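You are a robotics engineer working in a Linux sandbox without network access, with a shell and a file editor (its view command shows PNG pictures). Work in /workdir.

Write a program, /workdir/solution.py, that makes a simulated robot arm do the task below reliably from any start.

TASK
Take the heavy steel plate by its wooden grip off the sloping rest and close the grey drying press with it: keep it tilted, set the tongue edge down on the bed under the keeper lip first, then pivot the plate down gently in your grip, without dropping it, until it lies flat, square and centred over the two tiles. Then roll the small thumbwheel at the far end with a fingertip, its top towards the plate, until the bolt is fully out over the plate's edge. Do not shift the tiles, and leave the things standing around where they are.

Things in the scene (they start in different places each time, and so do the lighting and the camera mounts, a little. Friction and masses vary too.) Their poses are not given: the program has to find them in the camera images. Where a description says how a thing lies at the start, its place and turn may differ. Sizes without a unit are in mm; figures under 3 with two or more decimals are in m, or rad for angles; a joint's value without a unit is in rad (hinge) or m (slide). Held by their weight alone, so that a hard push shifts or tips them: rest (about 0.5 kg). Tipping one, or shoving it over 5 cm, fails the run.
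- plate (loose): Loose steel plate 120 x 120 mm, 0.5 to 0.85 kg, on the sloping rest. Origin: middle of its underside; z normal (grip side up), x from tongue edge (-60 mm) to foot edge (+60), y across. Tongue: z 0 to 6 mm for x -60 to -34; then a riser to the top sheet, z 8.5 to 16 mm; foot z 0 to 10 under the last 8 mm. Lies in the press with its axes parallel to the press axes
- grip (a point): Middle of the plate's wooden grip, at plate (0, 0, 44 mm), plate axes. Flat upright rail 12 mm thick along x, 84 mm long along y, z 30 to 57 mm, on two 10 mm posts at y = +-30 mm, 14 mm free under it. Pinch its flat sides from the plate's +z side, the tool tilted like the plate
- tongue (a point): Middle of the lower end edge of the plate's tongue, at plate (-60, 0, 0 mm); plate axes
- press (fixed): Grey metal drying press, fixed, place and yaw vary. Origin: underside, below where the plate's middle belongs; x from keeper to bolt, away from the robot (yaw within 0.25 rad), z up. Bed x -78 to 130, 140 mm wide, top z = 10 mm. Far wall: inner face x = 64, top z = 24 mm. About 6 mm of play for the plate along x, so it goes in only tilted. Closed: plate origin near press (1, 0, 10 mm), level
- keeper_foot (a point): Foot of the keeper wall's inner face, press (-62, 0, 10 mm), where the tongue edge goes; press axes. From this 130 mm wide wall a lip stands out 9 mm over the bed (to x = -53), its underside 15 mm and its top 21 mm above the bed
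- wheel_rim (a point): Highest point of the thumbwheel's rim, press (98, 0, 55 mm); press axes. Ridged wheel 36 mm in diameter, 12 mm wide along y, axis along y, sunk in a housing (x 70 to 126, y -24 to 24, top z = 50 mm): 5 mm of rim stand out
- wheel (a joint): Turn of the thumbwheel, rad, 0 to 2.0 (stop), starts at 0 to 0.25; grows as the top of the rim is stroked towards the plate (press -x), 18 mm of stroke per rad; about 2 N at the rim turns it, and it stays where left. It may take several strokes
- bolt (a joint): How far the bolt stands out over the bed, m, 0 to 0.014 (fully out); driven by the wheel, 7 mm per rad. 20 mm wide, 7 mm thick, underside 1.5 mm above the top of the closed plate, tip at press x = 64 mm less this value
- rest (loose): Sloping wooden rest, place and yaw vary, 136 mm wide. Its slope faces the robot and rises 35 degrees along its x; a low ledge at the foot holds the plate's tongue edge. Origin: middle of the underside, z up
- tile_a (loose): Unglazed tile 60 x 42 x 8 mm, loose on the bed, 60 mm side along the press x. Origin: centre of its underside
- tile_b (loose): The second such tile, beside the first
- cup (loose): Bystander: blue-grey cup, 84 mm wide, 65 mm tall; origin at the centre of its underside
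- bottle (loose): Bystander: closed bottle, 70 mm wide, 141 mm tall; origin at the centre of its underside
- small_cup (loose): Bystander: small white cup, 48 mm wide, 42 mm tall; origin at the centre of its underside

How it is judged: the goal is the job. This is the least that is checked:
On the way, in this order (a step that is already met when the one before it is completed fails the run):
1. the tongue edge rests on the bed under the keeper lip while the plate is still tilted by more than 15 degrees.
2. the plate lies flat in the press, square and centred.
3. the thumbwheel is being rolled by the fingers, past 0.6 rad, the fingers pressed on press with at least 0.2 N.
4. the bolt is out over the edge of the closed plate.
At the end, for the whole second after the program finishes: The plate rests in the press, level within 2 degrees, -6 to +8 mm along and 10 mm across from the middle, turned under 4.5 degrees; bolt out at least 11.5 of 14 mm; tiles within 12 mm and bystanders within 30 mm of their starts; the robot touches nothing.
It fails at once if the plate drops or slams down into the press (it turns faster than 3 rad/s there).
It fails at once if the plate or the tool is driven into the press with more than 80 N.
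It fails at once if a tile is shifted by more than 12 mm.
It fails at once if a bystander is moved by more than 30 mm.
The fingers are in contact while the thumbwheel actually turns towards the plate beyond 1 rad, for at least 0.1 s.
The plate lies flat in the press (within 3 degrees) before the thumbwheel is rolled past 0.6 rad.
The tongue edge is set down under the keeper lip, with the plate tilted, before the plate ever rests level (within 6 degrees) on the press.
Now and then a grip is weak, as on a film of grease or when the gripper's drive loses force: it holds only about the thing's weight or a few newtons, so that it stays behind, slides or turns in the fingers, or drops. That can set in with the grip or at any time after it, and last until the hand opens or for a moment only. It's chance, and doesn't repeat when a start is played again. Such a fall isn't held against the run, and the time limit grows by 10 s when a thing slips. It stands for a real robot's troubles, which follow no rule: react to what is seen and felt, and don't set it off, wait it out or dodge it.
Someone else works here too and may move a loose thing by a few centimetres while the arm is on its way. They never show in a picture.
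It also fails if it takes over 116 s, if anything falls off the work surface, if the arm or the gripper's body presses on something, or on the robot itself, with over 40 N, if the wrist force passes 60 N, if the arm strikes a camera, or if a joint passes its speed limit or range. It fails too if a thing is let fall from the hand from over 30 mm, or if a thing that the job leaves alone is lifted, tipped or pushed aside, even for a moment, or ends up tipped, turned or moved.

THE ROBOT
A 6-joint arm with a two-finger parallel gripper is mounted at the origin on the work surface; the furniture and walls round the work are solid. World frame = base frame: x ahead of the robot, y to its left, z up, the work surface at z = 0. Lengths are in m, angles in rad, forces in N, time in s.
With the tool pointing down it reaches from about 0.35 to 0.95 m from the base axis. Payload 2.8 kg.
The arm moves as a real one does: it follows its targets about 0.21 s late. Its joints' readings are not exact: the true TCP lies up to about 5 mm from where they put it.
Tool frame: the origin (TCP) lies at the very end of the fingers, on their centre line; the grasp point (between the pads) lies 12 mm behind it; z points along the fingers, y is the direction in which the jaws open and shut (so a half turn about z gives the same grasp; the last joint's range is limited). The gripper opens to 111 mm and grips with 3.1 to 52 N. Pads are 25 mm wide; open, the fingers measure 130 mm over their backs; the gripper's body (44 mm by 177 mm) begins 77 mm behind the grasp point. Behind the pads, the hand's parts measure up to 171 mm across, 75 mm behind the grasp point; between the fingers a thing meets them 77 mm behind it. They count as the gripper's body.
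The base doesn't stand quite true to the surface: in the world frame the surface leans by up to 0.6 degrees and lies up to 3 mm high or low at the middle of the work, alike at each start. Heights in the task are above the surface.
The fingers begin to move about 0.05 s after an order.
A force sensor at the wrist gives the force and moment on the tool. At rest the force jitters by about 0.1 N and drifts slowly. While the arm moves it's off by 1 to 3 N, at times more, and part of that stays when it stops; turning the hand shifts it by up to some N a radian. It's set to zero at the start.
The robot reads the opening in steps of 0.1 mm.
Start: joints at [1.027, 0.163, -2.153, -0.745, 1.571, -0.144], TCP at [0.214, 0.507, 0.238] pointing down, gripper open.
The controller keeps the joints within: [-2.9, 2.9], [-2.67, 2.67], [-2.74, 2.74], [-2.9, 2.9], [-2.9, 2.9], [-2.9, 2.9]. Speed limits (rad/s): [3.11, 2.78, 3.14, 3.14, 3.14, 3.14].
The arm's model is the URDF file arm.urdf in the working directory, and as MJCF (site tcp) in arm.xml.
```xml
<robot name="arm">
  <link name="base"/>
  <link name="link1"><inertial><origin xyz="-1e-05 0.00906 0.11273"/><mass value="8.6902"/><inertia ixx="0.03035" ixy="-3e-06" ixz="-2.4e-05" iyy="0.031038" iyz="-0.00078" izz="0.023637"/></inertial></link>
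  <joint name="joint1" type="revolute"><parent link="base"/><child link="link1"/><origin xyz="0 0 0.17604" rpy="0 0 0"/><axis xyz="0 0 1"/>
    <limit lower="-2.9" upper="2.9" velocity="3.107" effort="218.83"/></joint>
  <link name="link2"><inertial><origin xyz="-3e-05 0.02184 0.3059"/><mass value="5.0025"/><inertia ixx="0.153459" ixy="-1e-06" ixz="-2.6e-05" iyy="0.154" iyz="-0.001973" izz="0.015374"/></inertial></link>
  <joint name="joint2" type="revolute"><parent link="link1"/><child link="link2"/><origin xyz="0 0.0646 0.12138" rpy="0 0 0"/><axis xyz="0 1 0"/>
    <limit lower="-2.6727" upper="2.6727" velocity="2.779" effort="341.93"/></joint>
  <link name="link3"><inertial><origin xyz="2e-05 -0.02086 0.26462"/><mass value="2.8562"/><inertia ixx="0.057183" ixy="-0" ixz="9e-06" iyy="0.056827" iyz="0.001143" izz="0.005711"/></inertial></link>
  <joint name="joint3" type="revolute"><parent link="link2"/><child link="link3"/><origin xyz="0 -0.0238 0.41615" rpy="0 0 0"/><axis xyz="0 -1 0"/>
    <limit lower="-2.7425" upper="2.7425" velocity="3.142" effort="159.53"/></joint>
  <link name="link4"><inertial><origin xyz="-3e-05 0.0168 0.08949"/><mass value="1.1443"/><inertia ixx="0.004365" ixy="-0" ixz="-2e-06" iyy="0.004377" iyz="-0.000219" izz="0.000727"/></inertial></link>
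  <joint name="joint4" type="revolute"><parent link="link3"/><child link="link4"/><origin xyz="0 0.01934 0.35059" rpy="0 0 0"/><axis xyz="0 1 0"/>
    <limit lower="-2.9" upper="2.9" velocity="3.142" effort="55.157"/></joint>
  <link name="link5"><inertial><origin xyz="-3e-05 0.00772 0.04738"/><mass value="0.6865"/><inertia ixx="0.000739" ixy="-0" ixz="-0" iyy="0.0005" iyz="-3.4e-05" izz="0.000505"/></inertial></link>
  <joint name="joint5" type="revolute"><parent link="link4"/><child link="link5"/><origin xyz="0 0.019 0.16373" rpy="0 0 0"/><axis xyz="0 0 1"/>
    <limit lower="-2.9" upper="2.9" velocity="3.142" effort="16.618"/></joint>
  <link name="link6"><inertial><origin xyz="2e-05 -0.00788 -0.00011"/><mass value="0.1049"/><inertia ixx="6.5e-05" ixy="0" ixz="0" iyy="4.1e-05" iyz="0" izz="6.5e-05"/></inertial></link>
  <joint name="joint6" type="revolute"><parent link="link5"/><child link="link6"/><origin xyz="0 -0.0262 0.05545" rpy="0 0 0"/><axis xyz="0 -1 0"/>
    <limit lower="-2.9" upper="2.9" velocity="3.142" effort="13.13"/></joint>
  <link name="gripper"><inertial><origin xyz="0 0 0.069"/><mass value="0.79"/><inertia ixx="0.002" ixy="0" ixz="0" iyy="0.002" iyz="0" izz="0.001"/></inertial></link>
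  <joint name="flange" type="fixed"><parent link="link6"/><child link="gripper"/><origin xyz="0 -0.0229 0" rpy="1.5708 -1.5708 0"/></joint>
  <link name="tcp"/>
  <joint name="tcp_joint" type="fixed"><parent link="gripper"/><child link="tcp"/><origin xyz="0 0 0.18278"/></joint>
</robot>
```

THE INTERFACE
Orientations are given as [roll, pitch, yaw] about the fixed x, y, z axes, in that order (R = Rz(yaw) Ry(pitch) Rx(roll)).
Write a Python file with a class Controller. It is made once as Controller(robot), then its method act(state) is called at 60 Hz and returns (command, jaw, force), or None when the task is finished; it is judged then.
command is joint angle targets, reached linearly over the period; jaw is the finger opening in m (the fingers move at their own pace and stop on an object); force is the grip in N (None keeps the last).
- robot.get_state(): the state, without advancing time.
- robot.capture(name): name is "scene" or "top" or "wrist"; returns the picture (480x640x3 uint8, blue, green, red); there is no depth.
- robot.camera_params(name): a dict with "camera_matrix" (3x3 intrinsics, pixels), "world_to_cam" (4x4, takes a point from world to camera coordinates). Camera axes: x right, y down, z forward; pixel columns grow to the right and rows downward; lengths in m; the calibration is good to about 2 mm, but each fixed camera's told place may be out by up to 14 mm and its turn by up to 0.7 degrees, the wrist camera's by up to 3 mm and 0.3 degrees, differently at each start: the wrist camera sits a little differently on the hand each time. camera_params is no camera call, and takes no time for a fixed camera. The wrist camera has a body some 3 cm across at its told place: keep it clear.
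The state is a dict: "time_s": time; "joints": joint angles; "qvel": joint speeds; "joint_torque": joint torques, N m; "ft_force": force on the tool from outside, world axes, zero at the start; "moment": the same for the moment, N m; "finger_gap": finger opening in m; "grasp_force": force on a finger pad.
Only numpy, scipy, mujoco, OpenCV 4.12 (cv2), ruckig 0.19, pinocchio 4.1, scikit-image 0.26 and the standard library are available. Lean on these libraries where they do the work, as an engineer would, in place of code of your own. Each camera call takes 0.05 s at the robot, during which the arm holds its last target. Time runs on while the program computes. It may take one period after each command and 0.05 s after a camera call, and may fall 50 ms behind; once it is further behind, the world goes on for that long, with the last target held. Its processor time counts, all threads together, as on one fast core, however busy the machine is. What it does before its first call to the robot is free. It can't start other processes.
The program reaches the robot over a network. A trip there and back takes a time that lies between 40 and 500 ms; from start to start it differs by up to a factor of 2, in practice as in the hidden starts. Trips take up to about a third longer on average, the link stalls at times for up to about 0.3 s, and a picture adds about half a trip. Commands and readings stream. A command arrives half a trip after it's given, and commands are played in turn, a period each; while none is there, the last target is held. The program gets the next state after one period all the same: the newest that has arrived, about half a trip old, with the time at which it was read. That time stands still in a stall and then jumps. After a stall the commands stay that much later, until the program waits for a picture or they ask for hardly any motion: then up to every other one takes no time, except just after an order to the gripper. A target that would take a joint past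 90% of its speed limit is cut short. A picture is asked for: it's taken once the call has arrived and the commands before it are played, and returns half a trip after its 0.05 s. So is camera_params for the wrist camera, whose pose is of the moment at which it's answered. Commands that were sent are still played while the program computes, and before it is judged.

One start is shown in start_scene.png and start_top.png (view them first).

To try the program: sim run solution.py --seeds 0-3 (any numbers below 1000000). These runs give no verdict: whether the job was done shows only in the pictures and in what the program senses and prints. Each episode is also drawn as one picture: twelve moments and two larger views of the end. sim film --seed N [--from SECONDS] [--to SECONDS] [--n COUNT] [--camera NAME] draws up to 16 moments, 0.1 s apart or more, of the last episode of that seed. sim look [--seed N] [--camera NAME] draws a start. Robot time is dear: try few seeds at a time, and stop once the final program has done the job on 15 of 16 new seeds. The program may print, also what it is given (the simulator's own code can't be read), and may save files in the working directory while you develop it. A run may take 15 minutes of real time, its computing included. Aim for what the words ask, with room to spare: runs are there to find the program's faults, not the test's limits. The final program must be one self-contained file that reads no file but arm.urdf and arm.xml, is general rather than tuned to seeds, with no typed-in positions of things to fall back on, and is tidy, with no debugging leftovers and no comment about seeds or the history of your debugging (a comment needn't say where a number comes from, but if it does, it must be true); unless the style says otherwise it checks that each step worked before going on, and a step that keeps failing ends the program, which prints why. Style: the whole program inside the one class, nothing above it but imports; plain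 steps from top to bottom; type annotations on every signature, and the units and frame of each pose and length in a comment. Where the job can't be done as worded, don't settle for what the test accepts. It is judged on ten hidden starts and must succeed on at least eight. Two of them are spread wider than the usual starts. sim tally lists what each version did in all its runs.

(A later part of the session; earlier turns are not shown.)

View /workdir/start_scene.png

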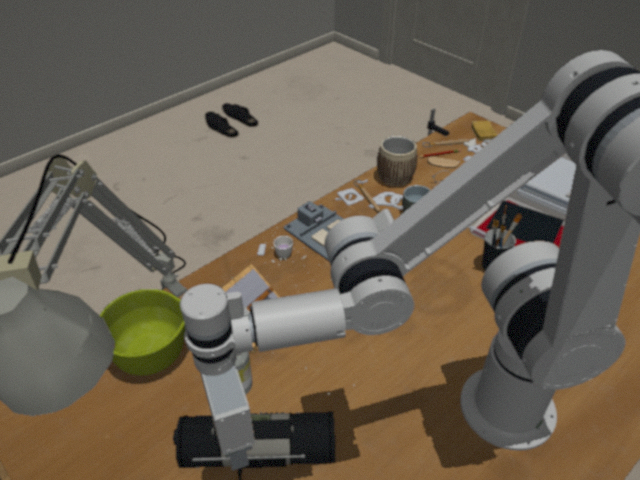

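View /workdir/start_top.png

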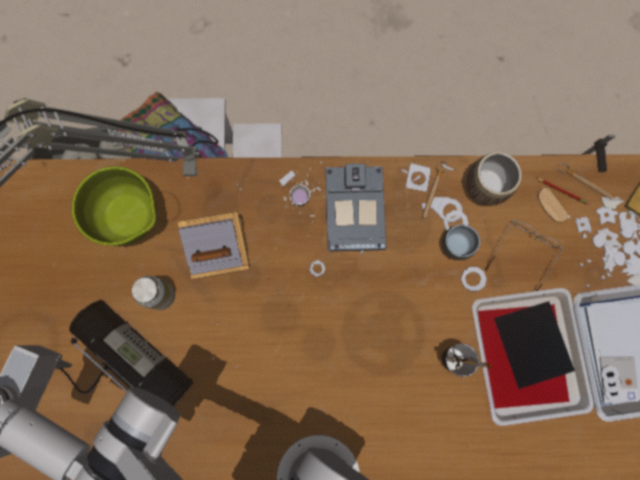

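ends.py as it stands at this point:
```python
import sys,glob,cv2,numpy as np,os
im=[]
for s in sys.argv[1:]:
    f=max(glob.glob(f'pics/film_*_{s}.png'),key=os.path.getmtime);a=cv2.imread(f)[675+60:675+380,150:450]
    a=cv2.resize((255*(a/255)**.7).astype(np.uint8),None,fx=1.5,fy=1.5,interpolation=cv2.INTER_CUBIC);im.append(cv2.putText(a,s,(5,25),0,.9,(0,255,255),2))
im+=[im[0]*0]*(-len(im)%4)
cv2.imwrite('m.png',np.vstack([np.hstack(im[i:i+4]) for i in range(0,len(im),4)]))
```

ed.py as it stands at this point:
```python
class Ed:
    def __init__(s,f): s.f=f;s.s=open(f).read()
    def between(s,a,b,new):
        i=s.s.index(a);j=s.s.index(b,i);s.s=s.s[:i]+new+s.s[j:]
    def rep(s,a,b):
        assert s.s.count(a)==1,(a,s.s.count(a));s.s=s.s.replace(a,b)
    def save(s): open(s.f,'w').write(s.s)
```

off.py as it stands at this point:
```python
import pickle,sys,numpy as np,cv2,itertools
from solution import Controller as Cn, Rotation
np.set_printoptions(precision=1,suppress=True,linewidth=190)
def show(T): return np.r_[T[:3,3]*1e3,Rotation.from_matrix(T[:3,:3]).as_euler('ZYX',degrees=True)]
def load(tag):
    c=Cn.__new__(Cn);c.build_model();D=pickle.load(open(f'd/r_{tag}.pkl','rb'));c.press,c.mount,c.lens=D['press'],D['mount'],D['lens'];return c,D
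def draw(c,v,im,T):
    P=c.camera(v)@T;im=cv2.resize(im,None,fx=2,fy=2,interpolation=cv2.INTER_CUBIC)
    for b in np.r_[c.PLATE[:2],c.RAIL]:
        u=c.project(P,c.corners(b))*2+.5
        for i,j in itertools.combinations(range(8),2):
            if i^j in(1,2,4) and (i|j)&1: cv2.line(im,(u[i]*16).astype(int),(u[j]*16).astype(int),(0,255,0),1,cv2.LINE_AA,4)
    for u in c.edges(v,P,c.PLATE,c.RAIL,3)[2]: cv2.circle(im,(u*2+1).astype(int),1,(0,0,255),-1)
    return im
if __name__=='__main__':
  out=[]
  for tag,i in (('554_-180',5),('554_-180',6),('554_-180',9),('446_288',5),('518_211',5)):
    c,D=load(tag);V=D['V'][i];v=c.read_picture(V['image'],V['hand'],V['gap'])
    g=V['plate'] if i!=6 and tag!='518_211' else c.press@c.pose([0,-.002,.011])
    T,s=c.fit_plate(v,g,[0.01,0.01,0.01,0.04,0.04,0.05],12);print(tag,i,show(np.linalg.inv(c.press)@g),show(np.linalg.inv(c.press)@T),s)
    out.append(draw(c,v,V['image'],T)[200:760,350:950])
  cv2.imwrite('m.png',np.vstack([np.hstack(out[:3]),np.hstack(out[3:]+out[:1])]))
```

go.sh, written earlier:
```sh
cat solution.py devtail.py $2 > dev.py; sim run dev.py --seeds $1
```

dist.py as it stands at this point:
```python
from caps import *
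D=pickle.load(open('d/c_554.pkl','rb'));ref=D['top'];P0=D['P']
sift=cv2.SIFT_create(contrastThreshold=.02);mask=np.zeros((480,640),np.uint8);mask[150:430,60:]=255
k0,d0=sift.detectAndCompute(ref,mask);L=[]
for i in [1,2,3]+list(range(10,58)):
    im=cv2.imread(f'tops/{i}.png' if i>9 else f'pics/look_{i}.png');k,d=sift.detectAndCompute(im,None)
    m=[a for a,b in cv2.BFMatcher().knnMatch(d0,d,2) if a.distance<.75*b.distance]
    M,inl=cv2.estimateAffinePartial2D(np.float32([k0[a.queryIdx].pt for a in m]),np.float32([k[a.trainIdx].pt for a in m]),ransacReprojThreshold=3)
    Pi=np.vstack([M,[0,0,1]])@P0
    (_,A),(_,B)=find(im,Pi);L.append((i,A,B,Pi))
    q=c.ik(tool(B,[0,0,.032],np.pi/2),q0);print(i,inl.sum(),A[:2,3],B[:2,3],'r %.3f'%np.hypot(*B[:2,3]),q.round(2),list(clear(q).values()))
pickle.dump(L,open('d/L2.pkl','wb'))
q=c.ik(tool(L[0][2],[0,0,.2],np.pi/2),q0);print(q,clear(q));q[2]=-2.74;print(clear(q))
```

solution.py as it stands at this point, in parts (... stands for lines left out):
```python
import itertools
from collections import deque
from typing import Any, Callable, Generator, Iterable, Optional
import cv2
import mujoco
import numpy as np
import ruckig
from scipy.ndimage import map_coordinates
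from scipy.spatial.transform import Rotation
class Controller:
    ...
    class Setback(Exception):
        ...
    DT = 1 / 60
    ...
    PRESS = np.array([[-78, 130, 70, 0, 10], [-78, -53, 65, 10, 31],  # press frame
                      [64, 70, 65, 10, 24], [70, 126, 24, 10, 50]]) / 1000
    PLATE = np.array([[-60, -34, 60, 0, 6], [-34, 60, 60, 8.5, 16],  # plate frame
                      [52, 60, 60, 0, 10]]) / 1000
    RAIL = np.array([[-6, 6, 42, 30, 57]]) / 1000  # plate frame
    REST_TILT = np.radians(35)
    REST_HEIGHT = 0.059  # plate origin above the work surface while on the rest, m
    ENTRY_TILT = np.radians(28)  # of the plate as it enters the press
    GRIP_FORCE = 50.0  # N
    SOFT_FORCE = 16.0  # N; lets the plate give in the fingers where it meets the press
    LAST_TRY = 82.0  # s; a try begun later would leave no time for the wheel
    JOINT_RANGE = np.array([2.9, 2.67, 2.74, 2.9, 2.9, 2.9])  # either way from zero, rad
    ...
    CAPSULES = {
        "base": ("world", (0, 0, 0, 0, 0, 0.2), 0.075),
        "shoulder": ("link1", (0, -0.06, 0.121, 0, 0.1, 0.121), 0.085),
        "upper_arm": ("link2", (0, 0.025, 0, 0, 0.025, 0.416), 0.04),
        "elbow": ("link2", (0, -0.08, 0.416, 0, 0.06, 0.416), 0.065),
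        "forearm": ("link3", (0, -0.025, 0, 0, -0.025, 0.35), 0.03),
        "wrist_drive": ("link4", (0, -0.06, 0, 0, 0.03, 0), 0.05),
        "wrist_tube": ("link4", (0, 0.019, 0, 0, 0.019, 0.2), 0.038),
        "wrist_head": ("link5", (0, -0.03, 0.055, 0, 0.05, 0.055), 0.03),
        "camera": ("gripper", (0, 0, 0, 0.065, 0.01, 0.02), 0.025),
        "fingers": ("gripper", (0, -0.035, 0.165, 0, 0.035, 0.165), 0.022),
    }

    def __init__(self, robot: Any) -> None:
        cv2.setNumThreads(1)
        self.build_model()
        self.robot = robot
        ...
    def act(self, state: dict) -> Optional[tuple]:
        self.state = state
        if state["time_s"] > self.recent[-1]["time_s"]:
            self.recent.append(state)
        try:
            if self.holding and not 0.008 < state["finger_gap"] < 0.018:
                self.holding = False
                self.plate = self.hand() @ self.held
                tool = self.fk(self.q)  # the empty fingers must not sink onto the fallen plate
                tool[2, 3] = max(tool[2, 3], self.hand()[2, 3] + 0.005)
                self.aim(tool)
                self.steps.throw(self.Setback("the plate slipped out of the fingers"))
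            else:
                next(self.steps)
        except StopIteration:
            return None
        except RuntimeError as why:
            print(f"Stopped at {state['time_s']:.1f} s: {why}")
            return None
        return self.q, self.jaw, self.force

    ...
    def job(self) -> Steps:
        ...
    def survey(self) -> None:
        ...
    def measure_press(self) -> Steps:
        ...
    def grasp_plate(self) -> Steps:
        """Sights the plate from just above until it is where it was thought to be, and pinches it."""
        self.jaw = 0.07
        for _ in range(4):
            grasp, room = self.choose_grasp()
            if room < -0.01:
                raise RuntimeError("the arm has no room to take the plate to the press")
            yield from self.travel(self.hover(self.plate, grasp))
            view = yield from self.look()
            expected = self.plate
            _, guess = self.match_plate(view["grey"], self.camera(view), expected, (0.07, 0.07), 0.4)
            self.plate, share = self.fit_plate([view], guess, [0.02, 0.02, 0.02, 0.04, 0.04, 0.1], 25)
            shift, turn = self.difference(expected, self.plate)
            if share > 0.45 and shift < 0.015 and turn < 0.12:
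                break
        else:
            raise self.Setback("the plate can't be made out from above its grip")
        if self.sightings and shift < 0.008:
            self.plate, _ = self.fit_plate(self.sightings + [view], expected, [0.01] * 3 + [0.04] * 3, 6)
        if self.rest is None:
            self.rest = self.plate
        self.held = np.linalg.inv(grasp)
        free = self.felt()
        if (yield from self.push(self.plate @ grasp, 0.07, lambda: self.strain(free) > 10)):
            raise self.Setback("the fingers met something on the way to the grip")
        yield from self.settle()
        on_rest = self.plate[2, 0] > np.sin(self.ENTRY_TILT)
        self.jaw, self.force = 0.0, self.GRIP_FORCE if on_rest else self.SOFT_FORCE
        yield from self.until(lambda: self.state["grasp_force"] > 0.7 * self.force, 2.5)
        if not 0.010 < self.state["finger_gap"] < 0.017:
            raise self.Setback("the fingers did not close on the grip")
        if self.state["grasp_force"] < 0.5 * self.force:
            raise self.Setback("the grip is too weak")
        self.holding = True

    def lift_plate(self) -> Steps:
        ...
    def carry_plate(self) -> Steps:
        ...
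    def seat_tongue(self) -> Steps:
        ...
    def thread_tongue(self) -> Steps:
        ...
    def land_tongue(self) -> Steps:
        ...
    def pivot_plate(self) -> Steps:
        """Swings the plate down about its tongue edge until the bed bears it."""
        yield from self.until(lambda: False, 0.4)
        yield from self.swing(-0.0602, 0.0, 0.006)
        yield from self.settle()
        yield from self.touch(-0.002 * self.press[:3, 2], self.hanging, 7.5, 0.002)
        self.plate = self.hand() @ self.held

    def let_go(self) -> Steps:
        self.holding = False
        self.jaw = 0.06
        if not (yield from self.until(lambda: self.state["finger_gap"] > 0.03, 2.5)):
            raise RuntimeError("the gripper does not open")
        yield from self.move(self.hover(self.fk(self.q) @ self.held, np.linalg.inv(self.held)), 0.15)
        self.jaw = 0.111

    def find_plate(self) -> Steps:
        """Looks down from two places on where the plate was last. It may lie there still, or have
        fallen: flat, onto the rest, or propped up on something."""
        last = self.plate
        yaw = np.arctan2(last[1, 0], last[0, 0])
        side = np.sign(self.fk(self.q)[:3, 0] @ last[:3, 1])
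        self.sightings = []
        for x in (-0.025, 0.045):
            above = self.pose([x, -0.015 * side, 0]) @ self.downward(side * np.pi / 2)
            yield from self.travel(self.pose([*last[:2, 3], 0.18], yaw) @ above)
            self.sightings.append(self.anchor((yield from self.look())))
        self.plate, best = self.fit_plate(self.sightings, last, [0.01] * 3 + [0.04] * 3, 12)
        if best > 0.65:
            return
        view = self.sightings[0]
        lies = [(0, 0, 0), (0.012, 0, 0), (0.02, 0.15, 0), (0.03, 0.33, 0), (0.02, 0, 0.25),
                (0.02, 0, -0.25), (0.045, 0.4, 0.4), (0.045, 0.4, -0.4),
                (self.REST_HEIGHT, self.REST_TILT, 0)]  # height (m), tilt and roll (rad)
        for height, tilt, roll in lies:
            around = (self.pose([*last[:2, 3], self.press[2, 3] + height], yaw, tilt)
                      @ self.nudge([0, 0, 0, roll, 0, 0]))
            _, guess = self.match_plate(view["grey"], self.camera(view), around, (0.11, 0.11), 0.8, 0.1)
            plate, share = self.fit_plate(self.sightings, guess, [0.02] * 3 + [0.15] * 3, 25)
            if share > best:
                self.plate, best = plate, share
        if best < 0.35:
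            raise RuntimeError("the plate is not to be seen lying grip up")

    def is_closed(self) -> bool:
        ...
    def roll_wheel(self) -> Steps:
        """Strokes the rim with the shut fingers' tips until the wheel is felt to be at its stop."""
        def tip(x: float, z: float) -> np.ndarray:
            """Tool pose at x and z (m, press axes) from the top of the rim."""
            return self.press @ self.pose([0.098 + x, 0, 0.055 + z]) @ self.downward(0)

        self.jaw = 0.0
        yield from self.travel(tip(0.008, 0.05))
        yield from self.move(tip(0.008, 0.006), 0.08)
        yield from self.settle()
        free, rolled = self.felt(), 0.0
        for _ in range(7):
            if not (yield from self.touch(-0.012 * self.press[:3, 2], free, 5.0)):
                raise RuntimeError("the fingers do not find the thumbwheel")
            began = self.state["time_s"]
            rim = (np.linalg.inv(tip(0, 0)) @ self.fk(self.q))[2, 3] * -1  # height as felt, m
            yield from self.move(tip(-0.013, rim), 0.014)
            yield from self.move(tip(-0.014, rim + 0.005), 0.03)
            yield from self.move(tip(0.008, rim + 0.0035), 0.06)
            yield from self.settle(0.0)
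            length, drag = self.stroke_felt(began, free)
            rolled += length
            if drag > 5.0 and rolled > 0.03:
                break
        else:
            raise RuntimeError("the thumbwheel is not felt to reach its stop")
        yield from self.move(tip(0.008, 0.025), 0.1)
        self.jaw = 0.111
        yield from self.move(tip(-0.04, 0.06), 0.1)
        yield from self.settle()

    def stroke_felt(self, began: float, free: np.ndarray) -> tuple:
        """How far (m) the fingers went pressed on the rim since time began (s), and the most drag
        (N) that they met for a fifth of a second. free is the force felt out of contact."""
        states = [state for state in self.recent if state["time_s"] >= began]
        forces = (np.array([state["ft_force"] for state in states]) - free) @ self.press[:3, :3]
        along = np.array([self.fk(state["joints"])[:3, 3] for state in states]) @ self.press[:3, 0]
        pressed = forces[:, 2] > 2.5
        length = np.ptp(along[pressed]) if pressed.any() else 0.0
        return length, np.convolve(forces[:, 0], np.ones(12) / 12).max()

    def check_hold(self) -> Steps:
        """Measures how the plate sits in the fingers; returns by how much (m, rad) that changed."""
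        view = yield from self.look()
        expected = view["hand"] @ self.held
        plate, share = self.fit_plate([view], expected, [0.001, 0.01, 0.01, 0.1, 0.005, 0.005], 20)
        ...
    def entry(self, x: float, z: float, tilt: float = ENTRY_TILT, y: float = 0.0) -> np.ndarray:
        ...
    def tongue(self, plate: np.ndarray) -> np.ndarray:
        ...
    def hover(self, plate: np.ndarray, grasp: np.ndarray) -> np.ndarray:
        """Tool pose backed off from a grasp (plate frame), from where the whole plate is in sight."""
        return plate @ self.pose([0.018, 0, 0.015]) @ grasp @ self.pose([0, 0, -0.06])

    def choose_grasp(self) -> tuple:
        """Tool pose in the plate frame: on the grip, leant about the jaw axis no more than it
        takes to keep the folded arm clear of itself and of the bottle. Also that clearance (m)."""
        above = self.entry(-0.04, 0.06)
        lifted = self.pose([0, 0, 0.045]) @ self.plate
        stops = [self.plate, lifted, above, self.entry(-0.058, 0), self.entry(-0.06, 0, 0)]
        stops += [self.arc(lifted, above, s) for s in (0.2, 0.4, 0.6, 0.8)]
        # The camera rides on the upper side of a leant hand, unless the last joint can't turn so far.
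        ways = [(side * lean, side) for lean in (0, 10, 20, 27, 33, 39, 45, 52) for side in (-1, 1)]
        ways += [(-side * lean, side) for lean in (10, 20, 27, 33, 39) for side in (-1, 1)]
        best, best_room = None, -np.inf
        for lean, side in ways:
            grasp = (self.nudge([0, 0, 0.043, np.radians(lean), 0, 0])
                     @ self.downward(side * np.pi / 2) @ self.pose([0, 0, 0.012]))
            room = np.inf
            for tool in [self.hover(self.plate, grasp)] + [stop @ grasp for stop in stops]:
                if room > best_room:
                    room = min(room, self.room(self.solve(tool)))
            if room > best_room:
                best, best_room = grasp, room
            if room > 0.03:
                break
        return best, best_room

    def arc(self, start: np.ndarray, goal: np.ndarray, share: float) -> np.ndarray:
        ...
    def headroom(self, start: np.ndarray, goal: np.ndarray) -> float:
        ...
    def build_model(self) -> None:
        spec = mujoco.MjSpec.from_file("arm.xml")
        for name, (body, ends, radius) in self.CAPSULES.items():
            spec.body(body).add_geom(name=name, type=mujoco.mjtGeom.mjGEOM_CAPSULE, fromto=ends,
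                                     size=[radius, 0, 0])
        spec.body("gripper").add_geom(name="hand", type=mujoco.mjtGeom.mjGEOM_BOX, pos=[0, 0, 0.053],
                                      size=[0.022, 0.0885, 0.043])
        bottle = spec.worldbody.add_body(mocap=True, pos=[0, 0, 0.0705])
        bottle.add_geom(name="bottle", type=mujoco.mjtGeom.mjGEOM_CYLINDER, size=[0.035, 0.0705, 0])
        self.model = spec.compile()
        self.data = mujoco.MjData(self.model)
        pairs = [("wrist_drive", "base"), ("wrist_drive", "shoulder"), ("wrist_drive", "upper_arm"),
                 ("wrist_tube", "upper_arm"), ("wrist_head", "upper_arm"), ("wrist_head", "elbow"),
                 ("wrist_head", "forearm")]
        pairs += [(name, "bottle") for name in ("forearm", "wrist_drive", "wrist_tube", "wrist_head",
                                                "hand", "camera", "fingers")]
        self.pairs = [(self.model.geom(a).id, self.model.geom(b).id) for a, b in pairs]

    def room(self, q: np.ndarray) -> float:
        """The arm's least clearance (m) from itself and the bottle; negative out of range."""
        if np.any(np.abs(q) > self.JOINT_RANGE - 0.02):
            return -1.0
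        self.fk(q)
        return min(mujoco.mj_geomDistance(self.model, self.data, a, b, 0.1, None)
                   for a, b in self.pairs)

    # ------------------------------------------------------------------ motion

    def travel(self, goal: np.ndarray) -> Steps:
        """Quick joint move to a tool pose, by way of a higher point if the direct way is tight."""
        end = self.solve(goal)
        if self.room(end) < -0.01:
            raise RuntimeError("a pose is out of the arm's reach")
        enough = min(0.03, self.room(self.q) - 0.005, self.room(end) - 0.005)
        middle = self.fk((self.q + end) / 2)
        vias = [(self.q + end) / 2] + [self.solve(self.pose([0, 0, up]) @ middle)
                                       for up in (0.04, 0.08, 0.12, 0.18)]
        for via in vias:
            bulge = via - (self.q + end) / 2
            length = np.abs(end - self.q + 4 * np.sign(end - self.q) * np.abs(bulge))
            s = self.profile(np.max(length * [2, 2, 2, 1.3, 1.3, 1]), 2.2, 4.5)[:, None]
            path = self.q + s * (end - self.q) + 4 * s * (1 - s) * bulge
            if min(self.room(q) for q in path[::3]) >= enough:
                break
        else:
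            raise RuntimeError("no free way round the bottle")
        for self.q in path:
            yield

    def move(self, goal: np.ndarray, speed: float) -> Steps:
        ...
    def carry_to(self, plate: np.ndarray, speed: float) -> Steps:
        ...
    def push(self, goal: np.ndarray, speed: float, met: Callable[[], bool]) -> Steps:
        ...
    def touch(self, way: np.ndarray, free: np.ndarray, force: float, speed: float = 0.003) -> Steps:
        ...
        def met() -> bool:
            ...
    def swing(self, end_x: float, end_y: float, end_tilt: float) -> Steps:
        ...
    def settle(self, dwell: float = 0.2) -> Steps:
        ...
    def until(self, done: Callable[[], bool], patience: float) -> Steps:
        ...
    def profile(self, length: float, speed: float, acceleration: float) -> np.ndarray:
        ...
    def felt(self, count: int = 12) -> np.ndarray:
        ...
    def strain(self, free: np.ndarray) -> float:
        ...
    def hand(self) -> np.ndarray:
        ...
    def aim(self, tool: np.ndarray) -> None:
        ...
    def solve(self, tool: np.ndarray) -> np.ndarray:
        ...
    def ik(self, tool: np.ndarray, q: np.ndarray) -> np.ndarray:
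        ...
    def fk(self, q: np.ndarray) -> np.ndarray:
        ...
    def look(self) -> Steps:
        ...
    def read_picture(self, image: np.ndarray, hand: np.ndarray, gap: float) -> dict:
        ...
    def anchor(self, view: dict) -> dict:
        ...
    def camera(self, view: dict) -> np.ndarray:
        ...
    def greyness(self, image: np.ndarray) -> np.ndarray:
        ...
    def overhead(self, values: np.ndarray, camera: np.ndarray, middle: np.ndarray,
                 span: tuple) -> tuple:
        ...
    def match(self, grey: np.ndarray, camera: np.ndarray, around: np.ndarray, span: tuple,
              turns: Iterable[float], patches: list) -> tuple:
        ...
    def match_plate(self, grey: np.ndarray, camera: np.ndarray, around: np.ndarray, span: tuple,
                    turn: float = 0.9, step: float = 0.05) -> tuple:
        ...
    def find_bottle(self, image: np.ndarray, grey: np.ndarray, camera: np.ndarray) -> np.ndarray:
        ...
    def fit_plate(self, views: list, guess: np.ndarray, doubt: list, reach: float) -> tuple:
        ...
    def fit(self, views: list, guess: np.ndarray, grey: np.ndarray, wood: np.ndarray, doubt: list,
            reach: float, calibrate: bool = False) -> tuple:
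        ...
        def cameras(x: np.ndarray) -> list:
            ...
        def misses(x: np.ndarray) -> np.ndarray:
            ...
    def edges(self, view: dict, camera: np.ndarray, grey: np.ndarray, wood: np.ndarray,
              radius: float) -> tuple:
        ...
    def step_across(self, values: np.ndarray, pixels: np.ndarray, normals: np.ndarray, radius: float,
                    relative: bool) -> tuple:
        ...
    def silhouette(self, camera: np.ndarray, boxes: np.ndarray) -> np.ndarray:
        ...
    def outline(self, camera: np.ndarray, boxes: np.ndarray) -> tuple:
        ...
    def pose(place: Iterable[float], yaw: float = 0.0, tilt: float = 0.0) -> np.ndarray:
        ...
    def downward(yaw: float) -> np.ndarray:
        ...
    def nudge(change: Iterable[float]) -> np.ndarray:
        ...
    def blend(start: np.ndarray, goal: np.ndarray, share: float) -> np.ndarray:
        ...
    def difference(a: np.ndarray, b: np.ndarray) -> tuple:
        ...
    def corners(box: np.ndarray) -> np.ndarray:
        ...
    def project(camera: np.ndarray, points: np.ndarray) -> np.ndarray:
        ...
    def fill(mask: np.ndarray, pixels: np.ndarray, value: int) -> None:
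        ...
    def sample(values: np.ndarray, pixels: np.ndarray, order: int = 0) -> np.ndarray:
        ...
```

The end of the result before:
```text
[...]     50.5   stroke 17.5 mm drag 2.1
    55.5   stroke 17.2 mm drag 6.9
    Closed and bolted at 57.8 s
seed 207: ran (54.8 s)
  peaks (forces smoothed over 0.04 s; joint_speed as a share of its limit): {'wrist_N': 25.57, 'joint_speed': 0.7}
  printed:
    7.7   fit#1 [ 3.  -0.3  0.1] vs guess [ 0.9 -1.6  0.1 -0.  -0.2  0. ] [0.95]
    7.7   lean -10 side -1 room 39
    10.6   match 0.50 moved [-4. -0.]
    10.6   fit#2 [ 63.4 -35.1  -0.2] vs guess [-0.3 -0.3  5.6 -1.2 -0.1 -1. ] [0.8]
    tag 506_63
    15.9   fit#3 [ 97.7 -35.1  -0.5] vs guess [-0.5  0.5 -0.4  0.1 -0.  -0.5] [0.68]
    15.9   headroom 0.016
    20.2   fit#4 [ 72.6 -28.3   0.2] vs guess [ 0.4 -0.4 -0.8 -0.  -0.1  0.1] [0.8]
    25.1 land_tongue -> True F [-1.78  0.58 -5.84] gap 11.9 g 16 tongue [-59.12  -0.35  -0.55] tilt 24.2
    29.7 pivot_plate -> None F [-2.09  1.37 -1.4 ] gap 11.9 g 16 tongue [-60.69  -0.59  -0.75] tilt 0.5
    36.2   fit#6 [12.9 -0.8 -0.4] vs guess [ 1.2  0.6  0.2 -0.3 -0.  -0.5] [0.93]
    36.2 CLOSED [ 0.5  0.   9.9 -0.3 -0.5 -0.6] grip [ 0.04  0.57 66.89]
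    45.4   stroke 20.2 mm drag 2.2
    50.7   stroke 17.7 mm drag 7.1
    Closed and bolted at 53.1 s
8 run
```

```bash
cd /workdir; ls -t pics | head -9; cp $(ls -t pics/film_*_204.png | head -1) m2.png; python ends.py 200 201 202 203 205 206 207
```

View /workdir/m2.png

View /workdir/m.png

```text
film_31_207.png
film_31_206.png
film_31_205.png
film_31_204.png
film_31_203.png
film_31_202.png
film_31_201.png
film_31_200.png
part_4_102.png
```

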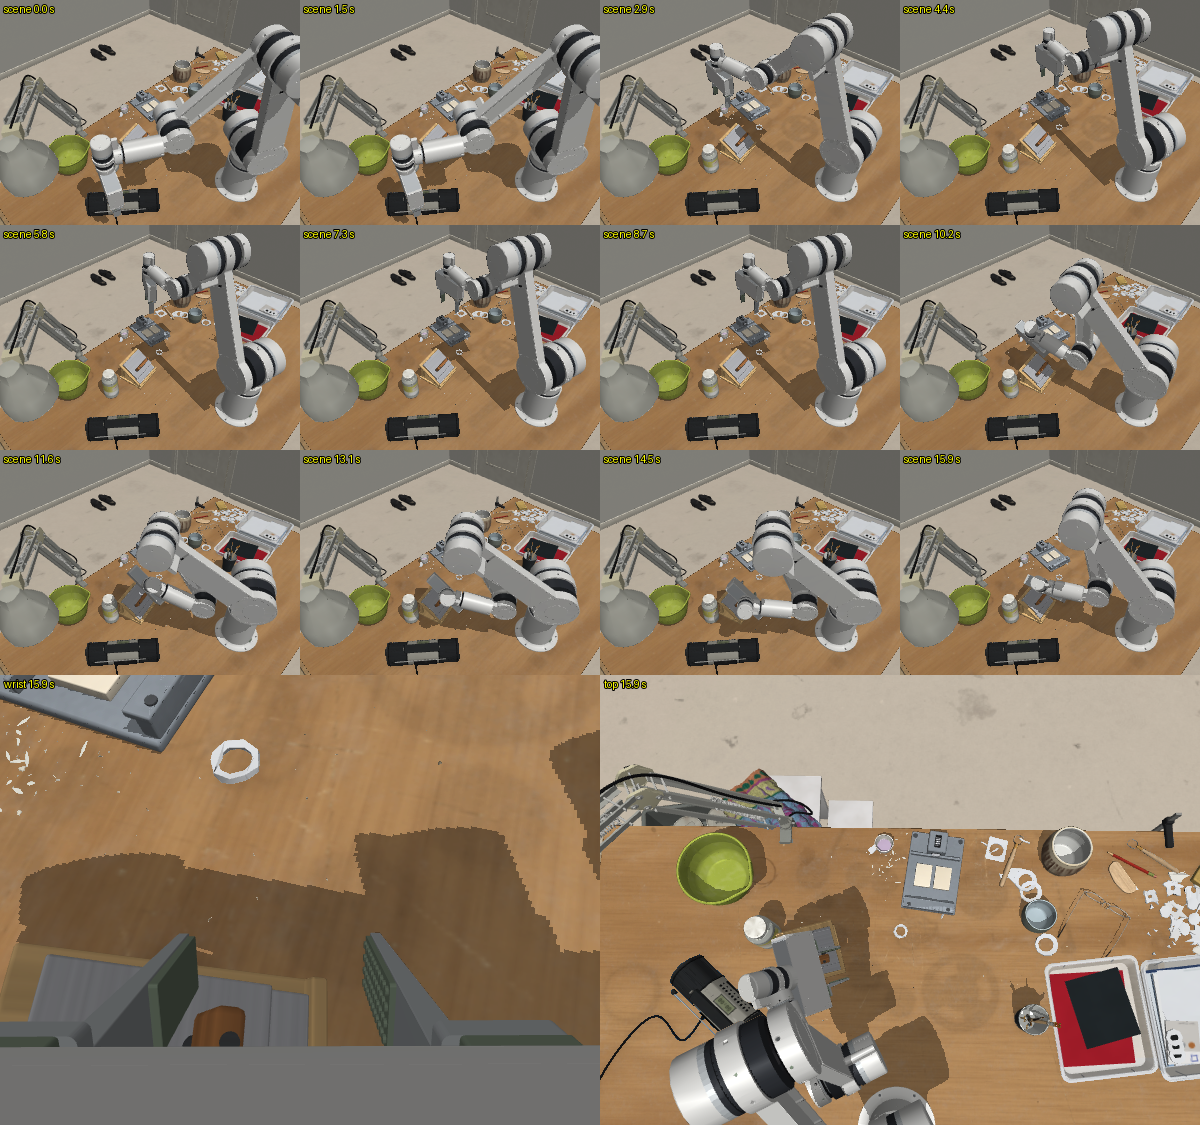

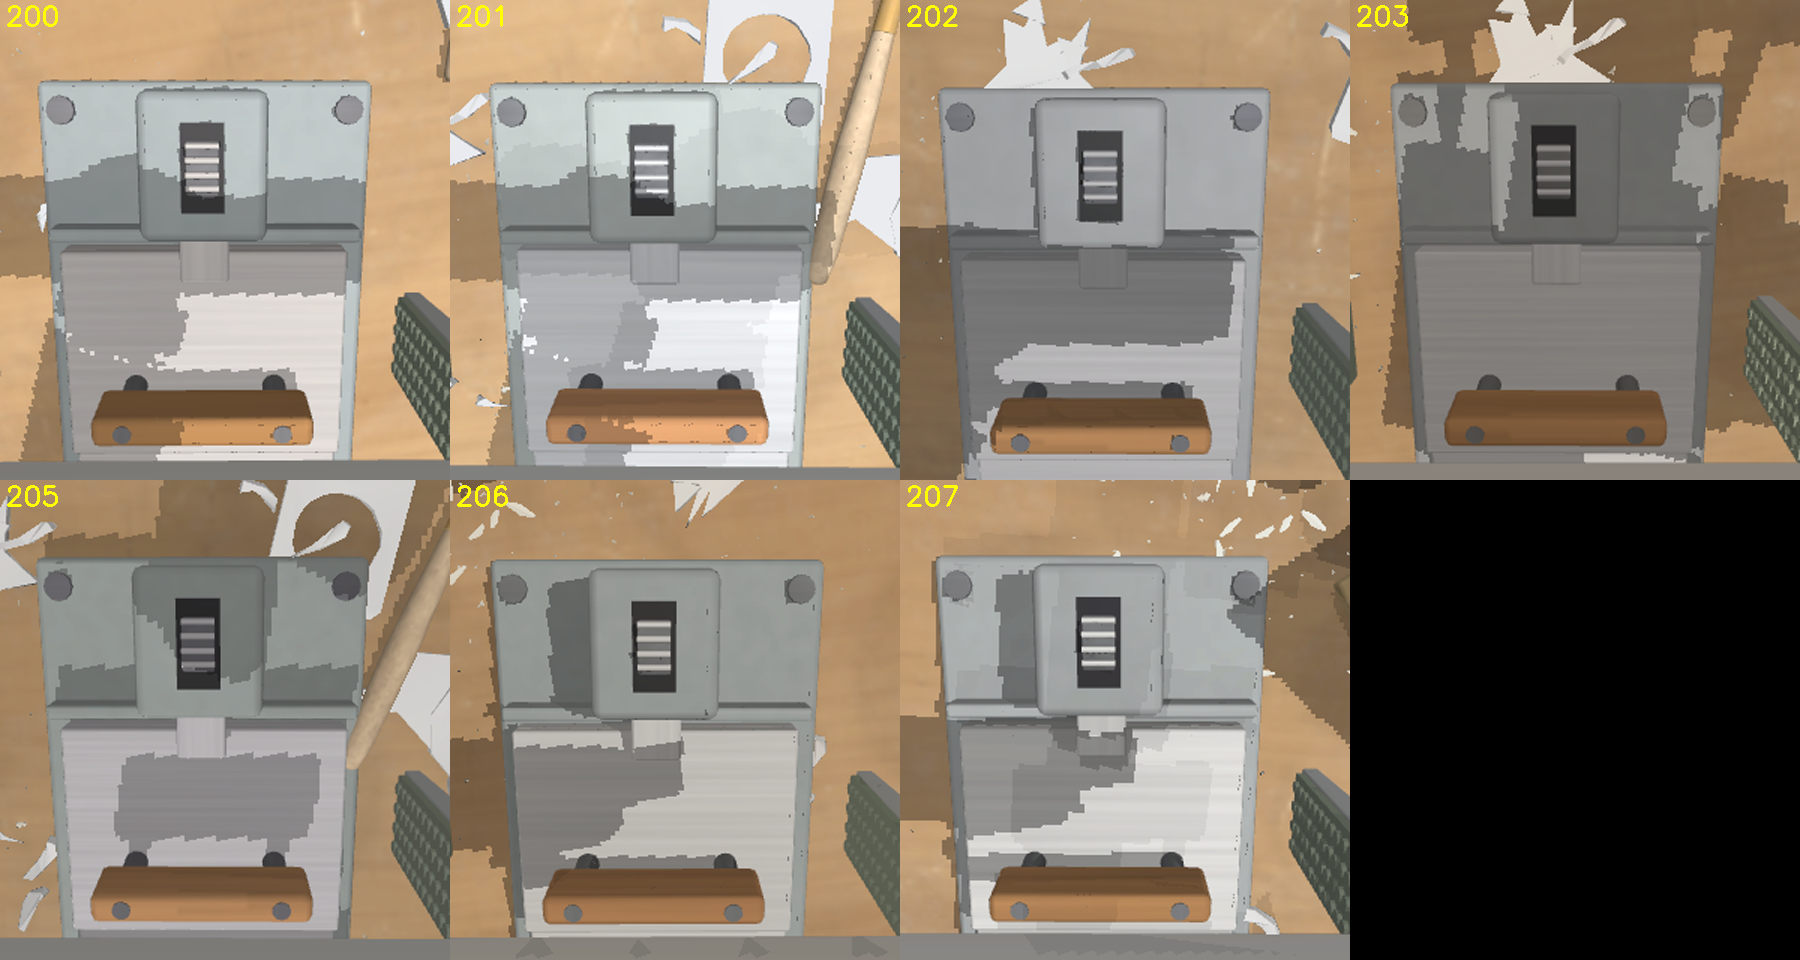

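```bash
cd /workdir; sim film --seed 204 --from 7.5 --to 12 --n 12 --camera scene; cp $(ls -t pics/part_*_204.png | head -1) m2.png; sim look --seed 204 --camera top; python - <<'E'
import pickle,cv2,numpy as np,glob,os
D=pickle.load(open('d/r_610_-91.pkl','rb'));print(len(D['V']))
a=cv2.imread(max(glob.glob('pics/look_*.png'),key=os.path.getmtime))
cv2.imwrite('m.png',np.hstack([a]+[v['image'] for v in D['V'][2:]]))
E
```

View /workdir/m2.png

View /workdir/m.png

```text
picture: /workdir/pics/part_5_204.png
picture: /workdir/pics/look_56.png
3
```

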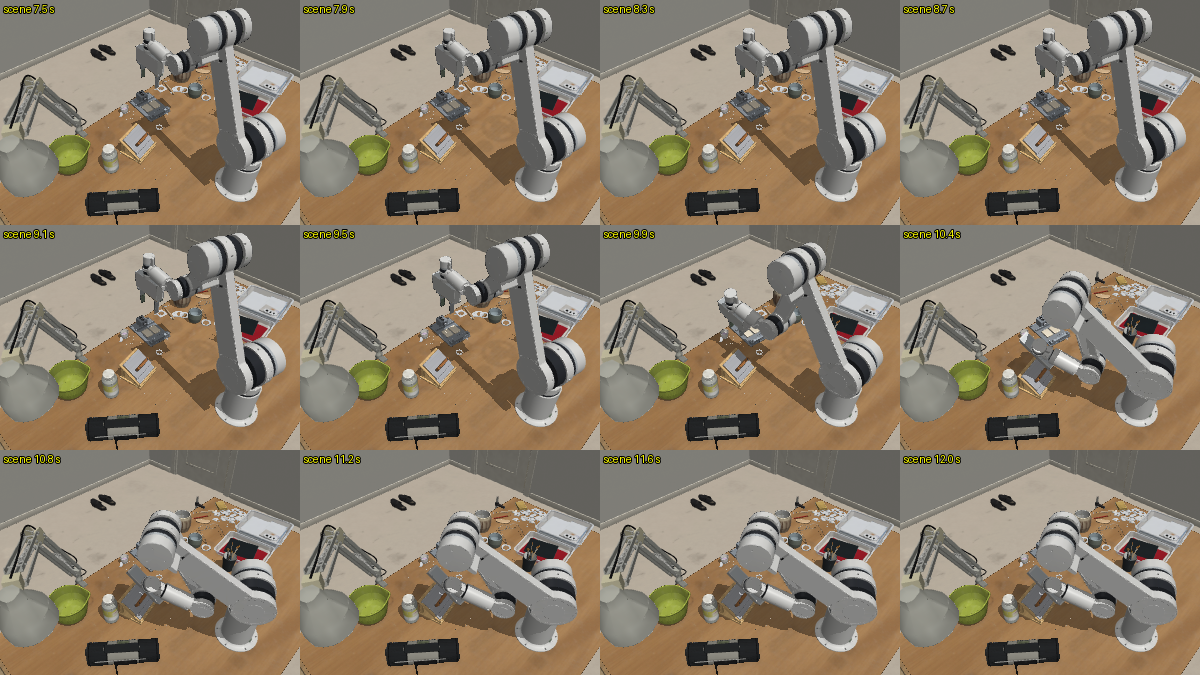

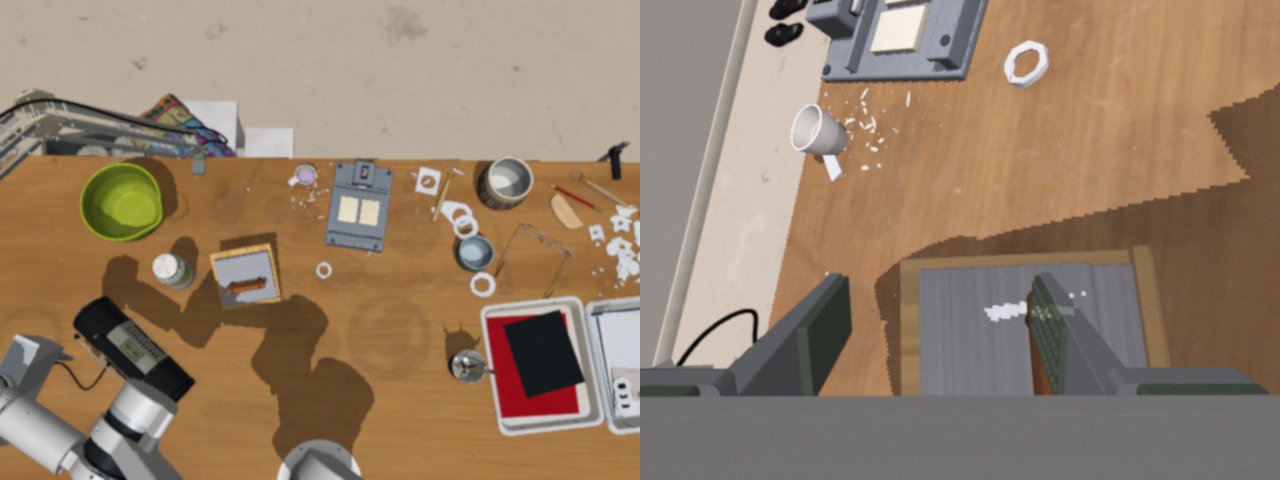

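```bash
cd /workdir; cat > edit10.py <<'E'
from ed import Ed
e=Ed('solution.py')
e.between("        self.jaw = 0.07\n","        if self.sightings and",'''        self.jaw = 0.111
        for _ in range(5):
            grasp, room = self.choose_grasp()
            if room < -0.01:
                raise RuntimeError("the arm has no room to take the plate to the press")
            yield from self.travel(self.hover(self.plate, grasp))
            view = yield from self.look()
            expected = self.plate
            _, guess = self.match_plate(view["grey"], self.camera(view), expected, (0.07, 0.07), 0.5)
            plate, share = self.fit_plate([view], guess, [0.02, 0.02, 0.02, 0.04, 0.04, 0.1], 25)
            if share < 0.55:
                yield from self.find_plate()
                continue
            self.plate = plate
            shift, turn = self.difference(expected, plate)
            if shift < 0.015 and turn < 0.12:
                break
        else:
            raise RuntimeError("the plate can't be made out from above its grip")
''')
e.rep('''        free = self.felt()
        if (yield from self.push(self.plate @ grasp''','''        self.jaw, free = 0.07, self.felt()
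        if (yield from self.push(self.plate @ grasp''')
e.rep('''                self.plate = self.hand() @ self.held
                tool =''','''                self.plate = self.pose([0, 0, -0.03]) @ self.hand() @ self.held
                tool =''')
e.between("    def let_go(","    def find_plate",'''    def let_go(self) -> Steps:
        """Opens the hand and, if the grip is still between the fingers, raises it clear."""
        self.holding, self.jaw = False, 0.07
        astride = self.state["finger_gap"] > 0.008
        if not (yield from self.until(lambda: self.state["finger_gap"] > 0.03, 2.5)):
            raise RuntimeError("the gripper does not open")
        if astride:
            yield from self.move(self.pose([0, 0, 0.05]) @ self.fk(self.q), 0.15)
        self.jaw = 0.111

''')
e.rep("[x, -0.015 * side, 0]","[x, -0.02 * side, 0]")
e.rep('''        return plate @ self.pose([0.018, 0, 0.015]) @ grasp @ self.pose([0, 0, -0.06])''','''        back = (0.075 + 0.015 * grasp[2, 0]) / -grasp[2, 2]  # along the tool, m
        return plate @ self.pose([0.018, 0, 0]) @ grasp @ self.pose([-0.015, 0, -back])''')
e.rep("(0, -0.035, 0.165, 0, 0.035, 0.165), 0.022)","(0, -0.045, 0.165, 0, 0.045, 0.165), 0.02)")
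e.rep('''        self.model = spec.compile()''','''        plate = spec.worldbody.add_body(mocap=True)
        plate.add_geom(name="plate", type=mujoco.mjtGeom.mjGEOM_BOX, pos=[0, 0, 0.02],
                       size=[0.065, 0.065, 0.037])
        self.model = spec.compile()''')
e.between("        self.pairs = [(self.model","    # ------------------------------------------------------------------ motion",'''        pairs += [(name, "plate") for name in ("hand", "camera", "fingers")]
        self.pairs = [(self.model.geom(a).id, self.model.geom(b).id) for a, b in pairs]

    def room(self, q: np.ndarray, mind_plate: bool = False) -> float:
        """The arm's least clearance (m) from itself, the bottle and, if asked, the plate; negative
        out of the joints' range."""
        if np.any(np.abs(q) > self.JOINT_RANGE - 0.02):
            return -1.0
        self.data.mocap_pos[1] = self.plate[:3, 3] if mind_plate else [0, 0, -1]
        mujoco.mju_mat2Quat(self.data.mocap_quat[1], self.plate[:3, :3].flatten())
        self.fk(q)
        return min(mujoco.mj_geomDistance(self.model, self.data, a, b, 0.1, None)
                   for a, b in self.pairs)

''')
e.between("        enough = min(0.03","    def move(",'''        enough = min(0.03, self.room(self.q, True) - 0.005, self.room(end, True) - 0.005)
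        halfway = (self.q + end) / 2
        middle = self.blend(self.fk(self.q), goal, 0.5)
        middle[:3, :3] = self.fk(halfway)[:3, :3]
        vias = [halfway] + [self.ik(self.pose([out, 0, up]) @ middle, halfway)
                            for up in (0.03, 0.06, 0.1, 0.15) for out in (0, 0.05, 0.1)]
        for via in vias:
            bulge = via - halfway
            length = np.abs(end - self.q) + 4 * np.abs(bulge)
            s = self.profile(np.max(length * [2, 2, 2, 1.3, 1.3, 1]), 2.2, 4.5)[:, None]
            path = self.q + s * (end - self.q) + 4 * s * (1 - s) * bulge
            if all(self.room(q, True) >= enough for q in path[::3]):
                break
        else:
            raise RuntimeError("the arm finds no free way")
        for self.q in path:
            yield

''')
e.save()
E
python edit10.py; cat > plan3.py <<'E'
from off import *
import time
c=Cn.__new__(Cn);c.build_model();L=pickle.load(open('d/L2.pkl','rb'));rng=np.random.default_rng(0);R=[];bad=0;T=[]
def go(g):
    n=sum(1 for _ in c.travel(g));T.append(n/60);return n/60
for i,A,B,P in L:
    im=cv2.imread(f'tops/{i}.png' if i>9 else f'pics/look_{i}.png');gr=c.greyness(im);b=c.find_bottle(im,gr,P);B=B.copy();B[2,3]=.062
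    for k in range(7):
        a=rng.uniform(0,6.28);d=np.r_[np.cos(a),np.sin(a),0]*rng.uniform(.03,.06)*(k>0)
        B2=c.pose(B[:3,3]+d,np.arctan2(B[1,0],B[0,0])+rng.uniform(-.25,.25)*(k>0),c.REST_TILT)
        if np.linalg.norm(B2[:2,3]-b)<.13: continue
        c.press,c.plate=A,B;c.data.mocap_pos[0,:2]=b;c.q=np.array([1.027,0.163,-2.153,-0.745,1.571,-0.144]);st=''
        try:
            g,r=c.choose_grasp();ls=np.sign(g[1,0])
            for s in (-ls,ls): st='press';go(A@c.pose([.025,0,.18])@c.downward(s*np.pi/2))
            st='hover';go(c.hover(B,g))
            if k%2:
                for x in (-.025,.045): st='find';go(c.pose([*B[:2,3],.18],np.arctan2(B[1,0],B[0,0]))@c.pose([x,-.02*ls,0])@c.downward(ls*np.pi/2))
            c.plate=B2;g,r=c.choose_grasp();R.append((k,r))
            if r<0:print(i,k,show(B2)[[0,1,3]],show(A)[[0,1,3]],b*1e3,'room %.0f'%(r*1e3))
            if r<-.01:continue
            st='hover2';go(c.hover(B2,g))
            c.plate=A@c.pose([0,0,.01]);c.q=c.solve(c.pose([0,0,.05])@c.plate@g);ls=np.sign(g[1,0])
            for x in (-.025,.045): st='find2';go(c.pose([*A[:2,3],.18],np.arctan2(A[1,0],A[0,0]))@c.pose([x,-.02*ls,0])@c.downward(ls*np.pi/2))
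            st='wheel';go(A@c.pose([.106,0,.105])@c.downward(0))
        except RuntimeError as e: print(i,k,st,e,show(B2)[[0,1,3]],'room %.0f'%(r*1e3))
R=np.array(R);print(len(R),[(t,(R[R[:,0]>0,1]<t).mean()) for t in (-.01,0,.01,.02)],max(T))
E
python plan3.py
```

```text
18 4 [420.  -87.5  -7.4] [502.  238.  -11.5] [468. 380.] room -1000
18 5 [ 441.7 -141.4  -22.8] [502.  238.  -11.5] [468. 380.] room -2
22 3 [448.7 224.4 -12.7] [ 574.  -190.     2.9] [316. 264.] room -14
22 4 [443.3 225.6  -8.3] [ 574.  -190.     2.9] [316. 264.] room -25
22 6 hover2 the arm finds no free way [496.5 267.2   7.5] room 19
351 [(-0.01, np.float64(0.01)), (0, np.float64(0.013333333333333334)), (0.01, np.float64(0.016666666666666666)), (0.02, np.float64(0.03))] 2.9
```

```bash
cd /workdir; cat > edit11.py <<'E'
from ed import Ed
e=Ed('solution.py')
e.rep("        for via in vias:\n","        best, best_room = None, -np.inf\n        for via in vias:\n")
e.between("            if all(self.room(q, True)","    def move(",'''            room = min(self.room(q, True) for q in path[::3])
            if room > best_room:
                best, best_room = path, room
            if room >= enough:
                break
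        if best_room < min(enough, 0.003):
            raise RuntimeError("the arm finds no free way")
        for self.q in best:
            yield

''')
e.save()
E
python edit11.py; python plan3.py; sh go.sh 204,22 | grep -v -e drawn -e survey  -e 'touch True' -e '0.0   lean'
```

```text
18 4 [420.  -87.5  -7.4] [502.  238.  -11.5] [468. 380.] room -1000
18 5 [ 441.7 -141.4  -22.8] [502.  238.  -11.5] [468. 380.] room -2
22 3 [448.7 224.4 -12.7] [ 574.  -190.     2.9] [316. 264.] room -14
22 4 [443.3 225.6  -8.3] [ 574.  -190.     2.9] [316. 264.] room -25
351 [(-0.01, np.float64(0.01)), (0, np.float64(0.013333333333333334)), (0.01, np.float64(0.016666666666666666)), (0.02, np.float64(0.03))] 4.033333333333333
seed 204: ran (61.42 s, 0.16 s of it while the program computed)
  peaks (forces smoothed over 0.04 s; joint_speed as a share of its limit): {'wrist_N': 26.17, 'joint_speed': 0.7}
  printed:
    8.6   fit#1 [ 1.6 -0.2  0.1] vs guess [-0.3  1.8 -0.   0.  -0.1 -0. ] [0.95]
    8.6   lean -27 side -1 room 48
    12.7   match 0.58 moved [-4.  0.]
    12.7   fit#2 [ 60.4 -35.2   1. ] vs guess [-0.4  0.4  2.  -0.6 -0.2  0.5] [0.92]
    tag 610_-91
    16.3 grasp_plate -> None F [ 0.64 -0.18 -0.75] gap 11.8 g 50 tongue [-238.13  216.09   14.5 ] tilt 34.9
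    18.8   fit#3 [ 94.7 -35.1  -1.3] vs guess [-0.4 -1.1 -0.5  0.1  0.  -1.2] [0.97]
    18.8   headroom 0.05
    24.5   fit#4 [ 70.  -28.2   0.5] vs guess [ 0.1 -0.8 -2.2  0.   0.   0.4] [0.95]
    29.8 land_tongue -> True F [ 7.46 -1.13 -6.28] gap 11.9 g 16 tongue [-59.55   0.52  -1.57] tilt 23.3
    35.8   touch False [-60.73  -0.05   6.13] [-1.69  0.33  0.58]
    35.8 pivot_plate -> None F [-0.33  0.13 -5.67] gap 11.9 g 16 tongue [-60.17  -0.11  -2.26] tilt 0.4
    42.7   fit#6 [11.1 -1.2  0.2] vs guess [ 2.3  1.8  1.3 -0.2 -0.6  0.1] [0.85]
    42.7 CLOSED [ 2.1  1.7  9.5 -0.2 -0.9  0.1] grip [ 1.13  1.62 66.47]
    51.7   stroke 21.3 mm drag 2.2
    57.2   stroke 17.9 mm drag 5.6
    Closed and bolted at 59.6 s
seed 22: ran (68.46 s, 0.12 s of it while the program computed)
  peaks (forces smoothed over 0.04 s; joint_speed as a share of its limit): {'wrist_N': 26.16, 'joint_speed': 0.7}
  printed:
    8.9   fit#1 [ 1.9 -0.2  0. ] vs guess [-1.8  1.7 -0.   0.  -0.2 -0. ] [0.87]
    8.9   lean -39 side -1 room -1
    12.8   match 0.65 moved [  0. -12.]
    12.8   fit#2 [ 60.3 -34.7   0.9] vs guess [-1.   3.3  2.3  1.   0.3  1.5] [0.87]
    tag 558_-200
    16.8 grasp_plate -> None F [ 0.93  0.58 -0.03] gap 11.8 g 50 tongue [-130.79  456.34   14.65] tilt 34.5
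    19.3   fit#3 [ 94.9 -34.7  -0.6] vs guess [-0.2  0.1 -0.3  0.1  0.  -0.5] [1.]
    19.3   headroom 0.051
    25.9   fit#4 [ 71.5 -28.3   0.4] vs guess [ 0.2 -0.5 -0.8  0.  -0.1  0.4] [0.99]
    30.9 land_tongue -> True F [ 1.04  0.33 -3.54] gap 11.9 g 16 tongue [-58.07  -0.05  -0.49] tilt 24.1
    37.0 pivot_plate -> None F [ 0.83  0.72 -2.62] gap 11.9 g 16 tongue [-59.71  -0.75  -0.97] tilt 0.4
    44.5   fit#6 [11.3 -0.6 -0.9] vs guess [ 1.4  0.3 -0.  -0.1  0.  -0.8] [0.91]
    44.5 CLOSED [ 1.7 -0.4  9.4 -0.2 -0.3 -0.9] grip [ 1.35  0.51 66.39]
    53.3   stroke 19.5 mm drag 2.3
    58.8   stroke 16.1 mm drag 2.2
    64.2   stroke 15.7 mm drag 7.2
    Closed and bolted at 66.7 s
2 run
```

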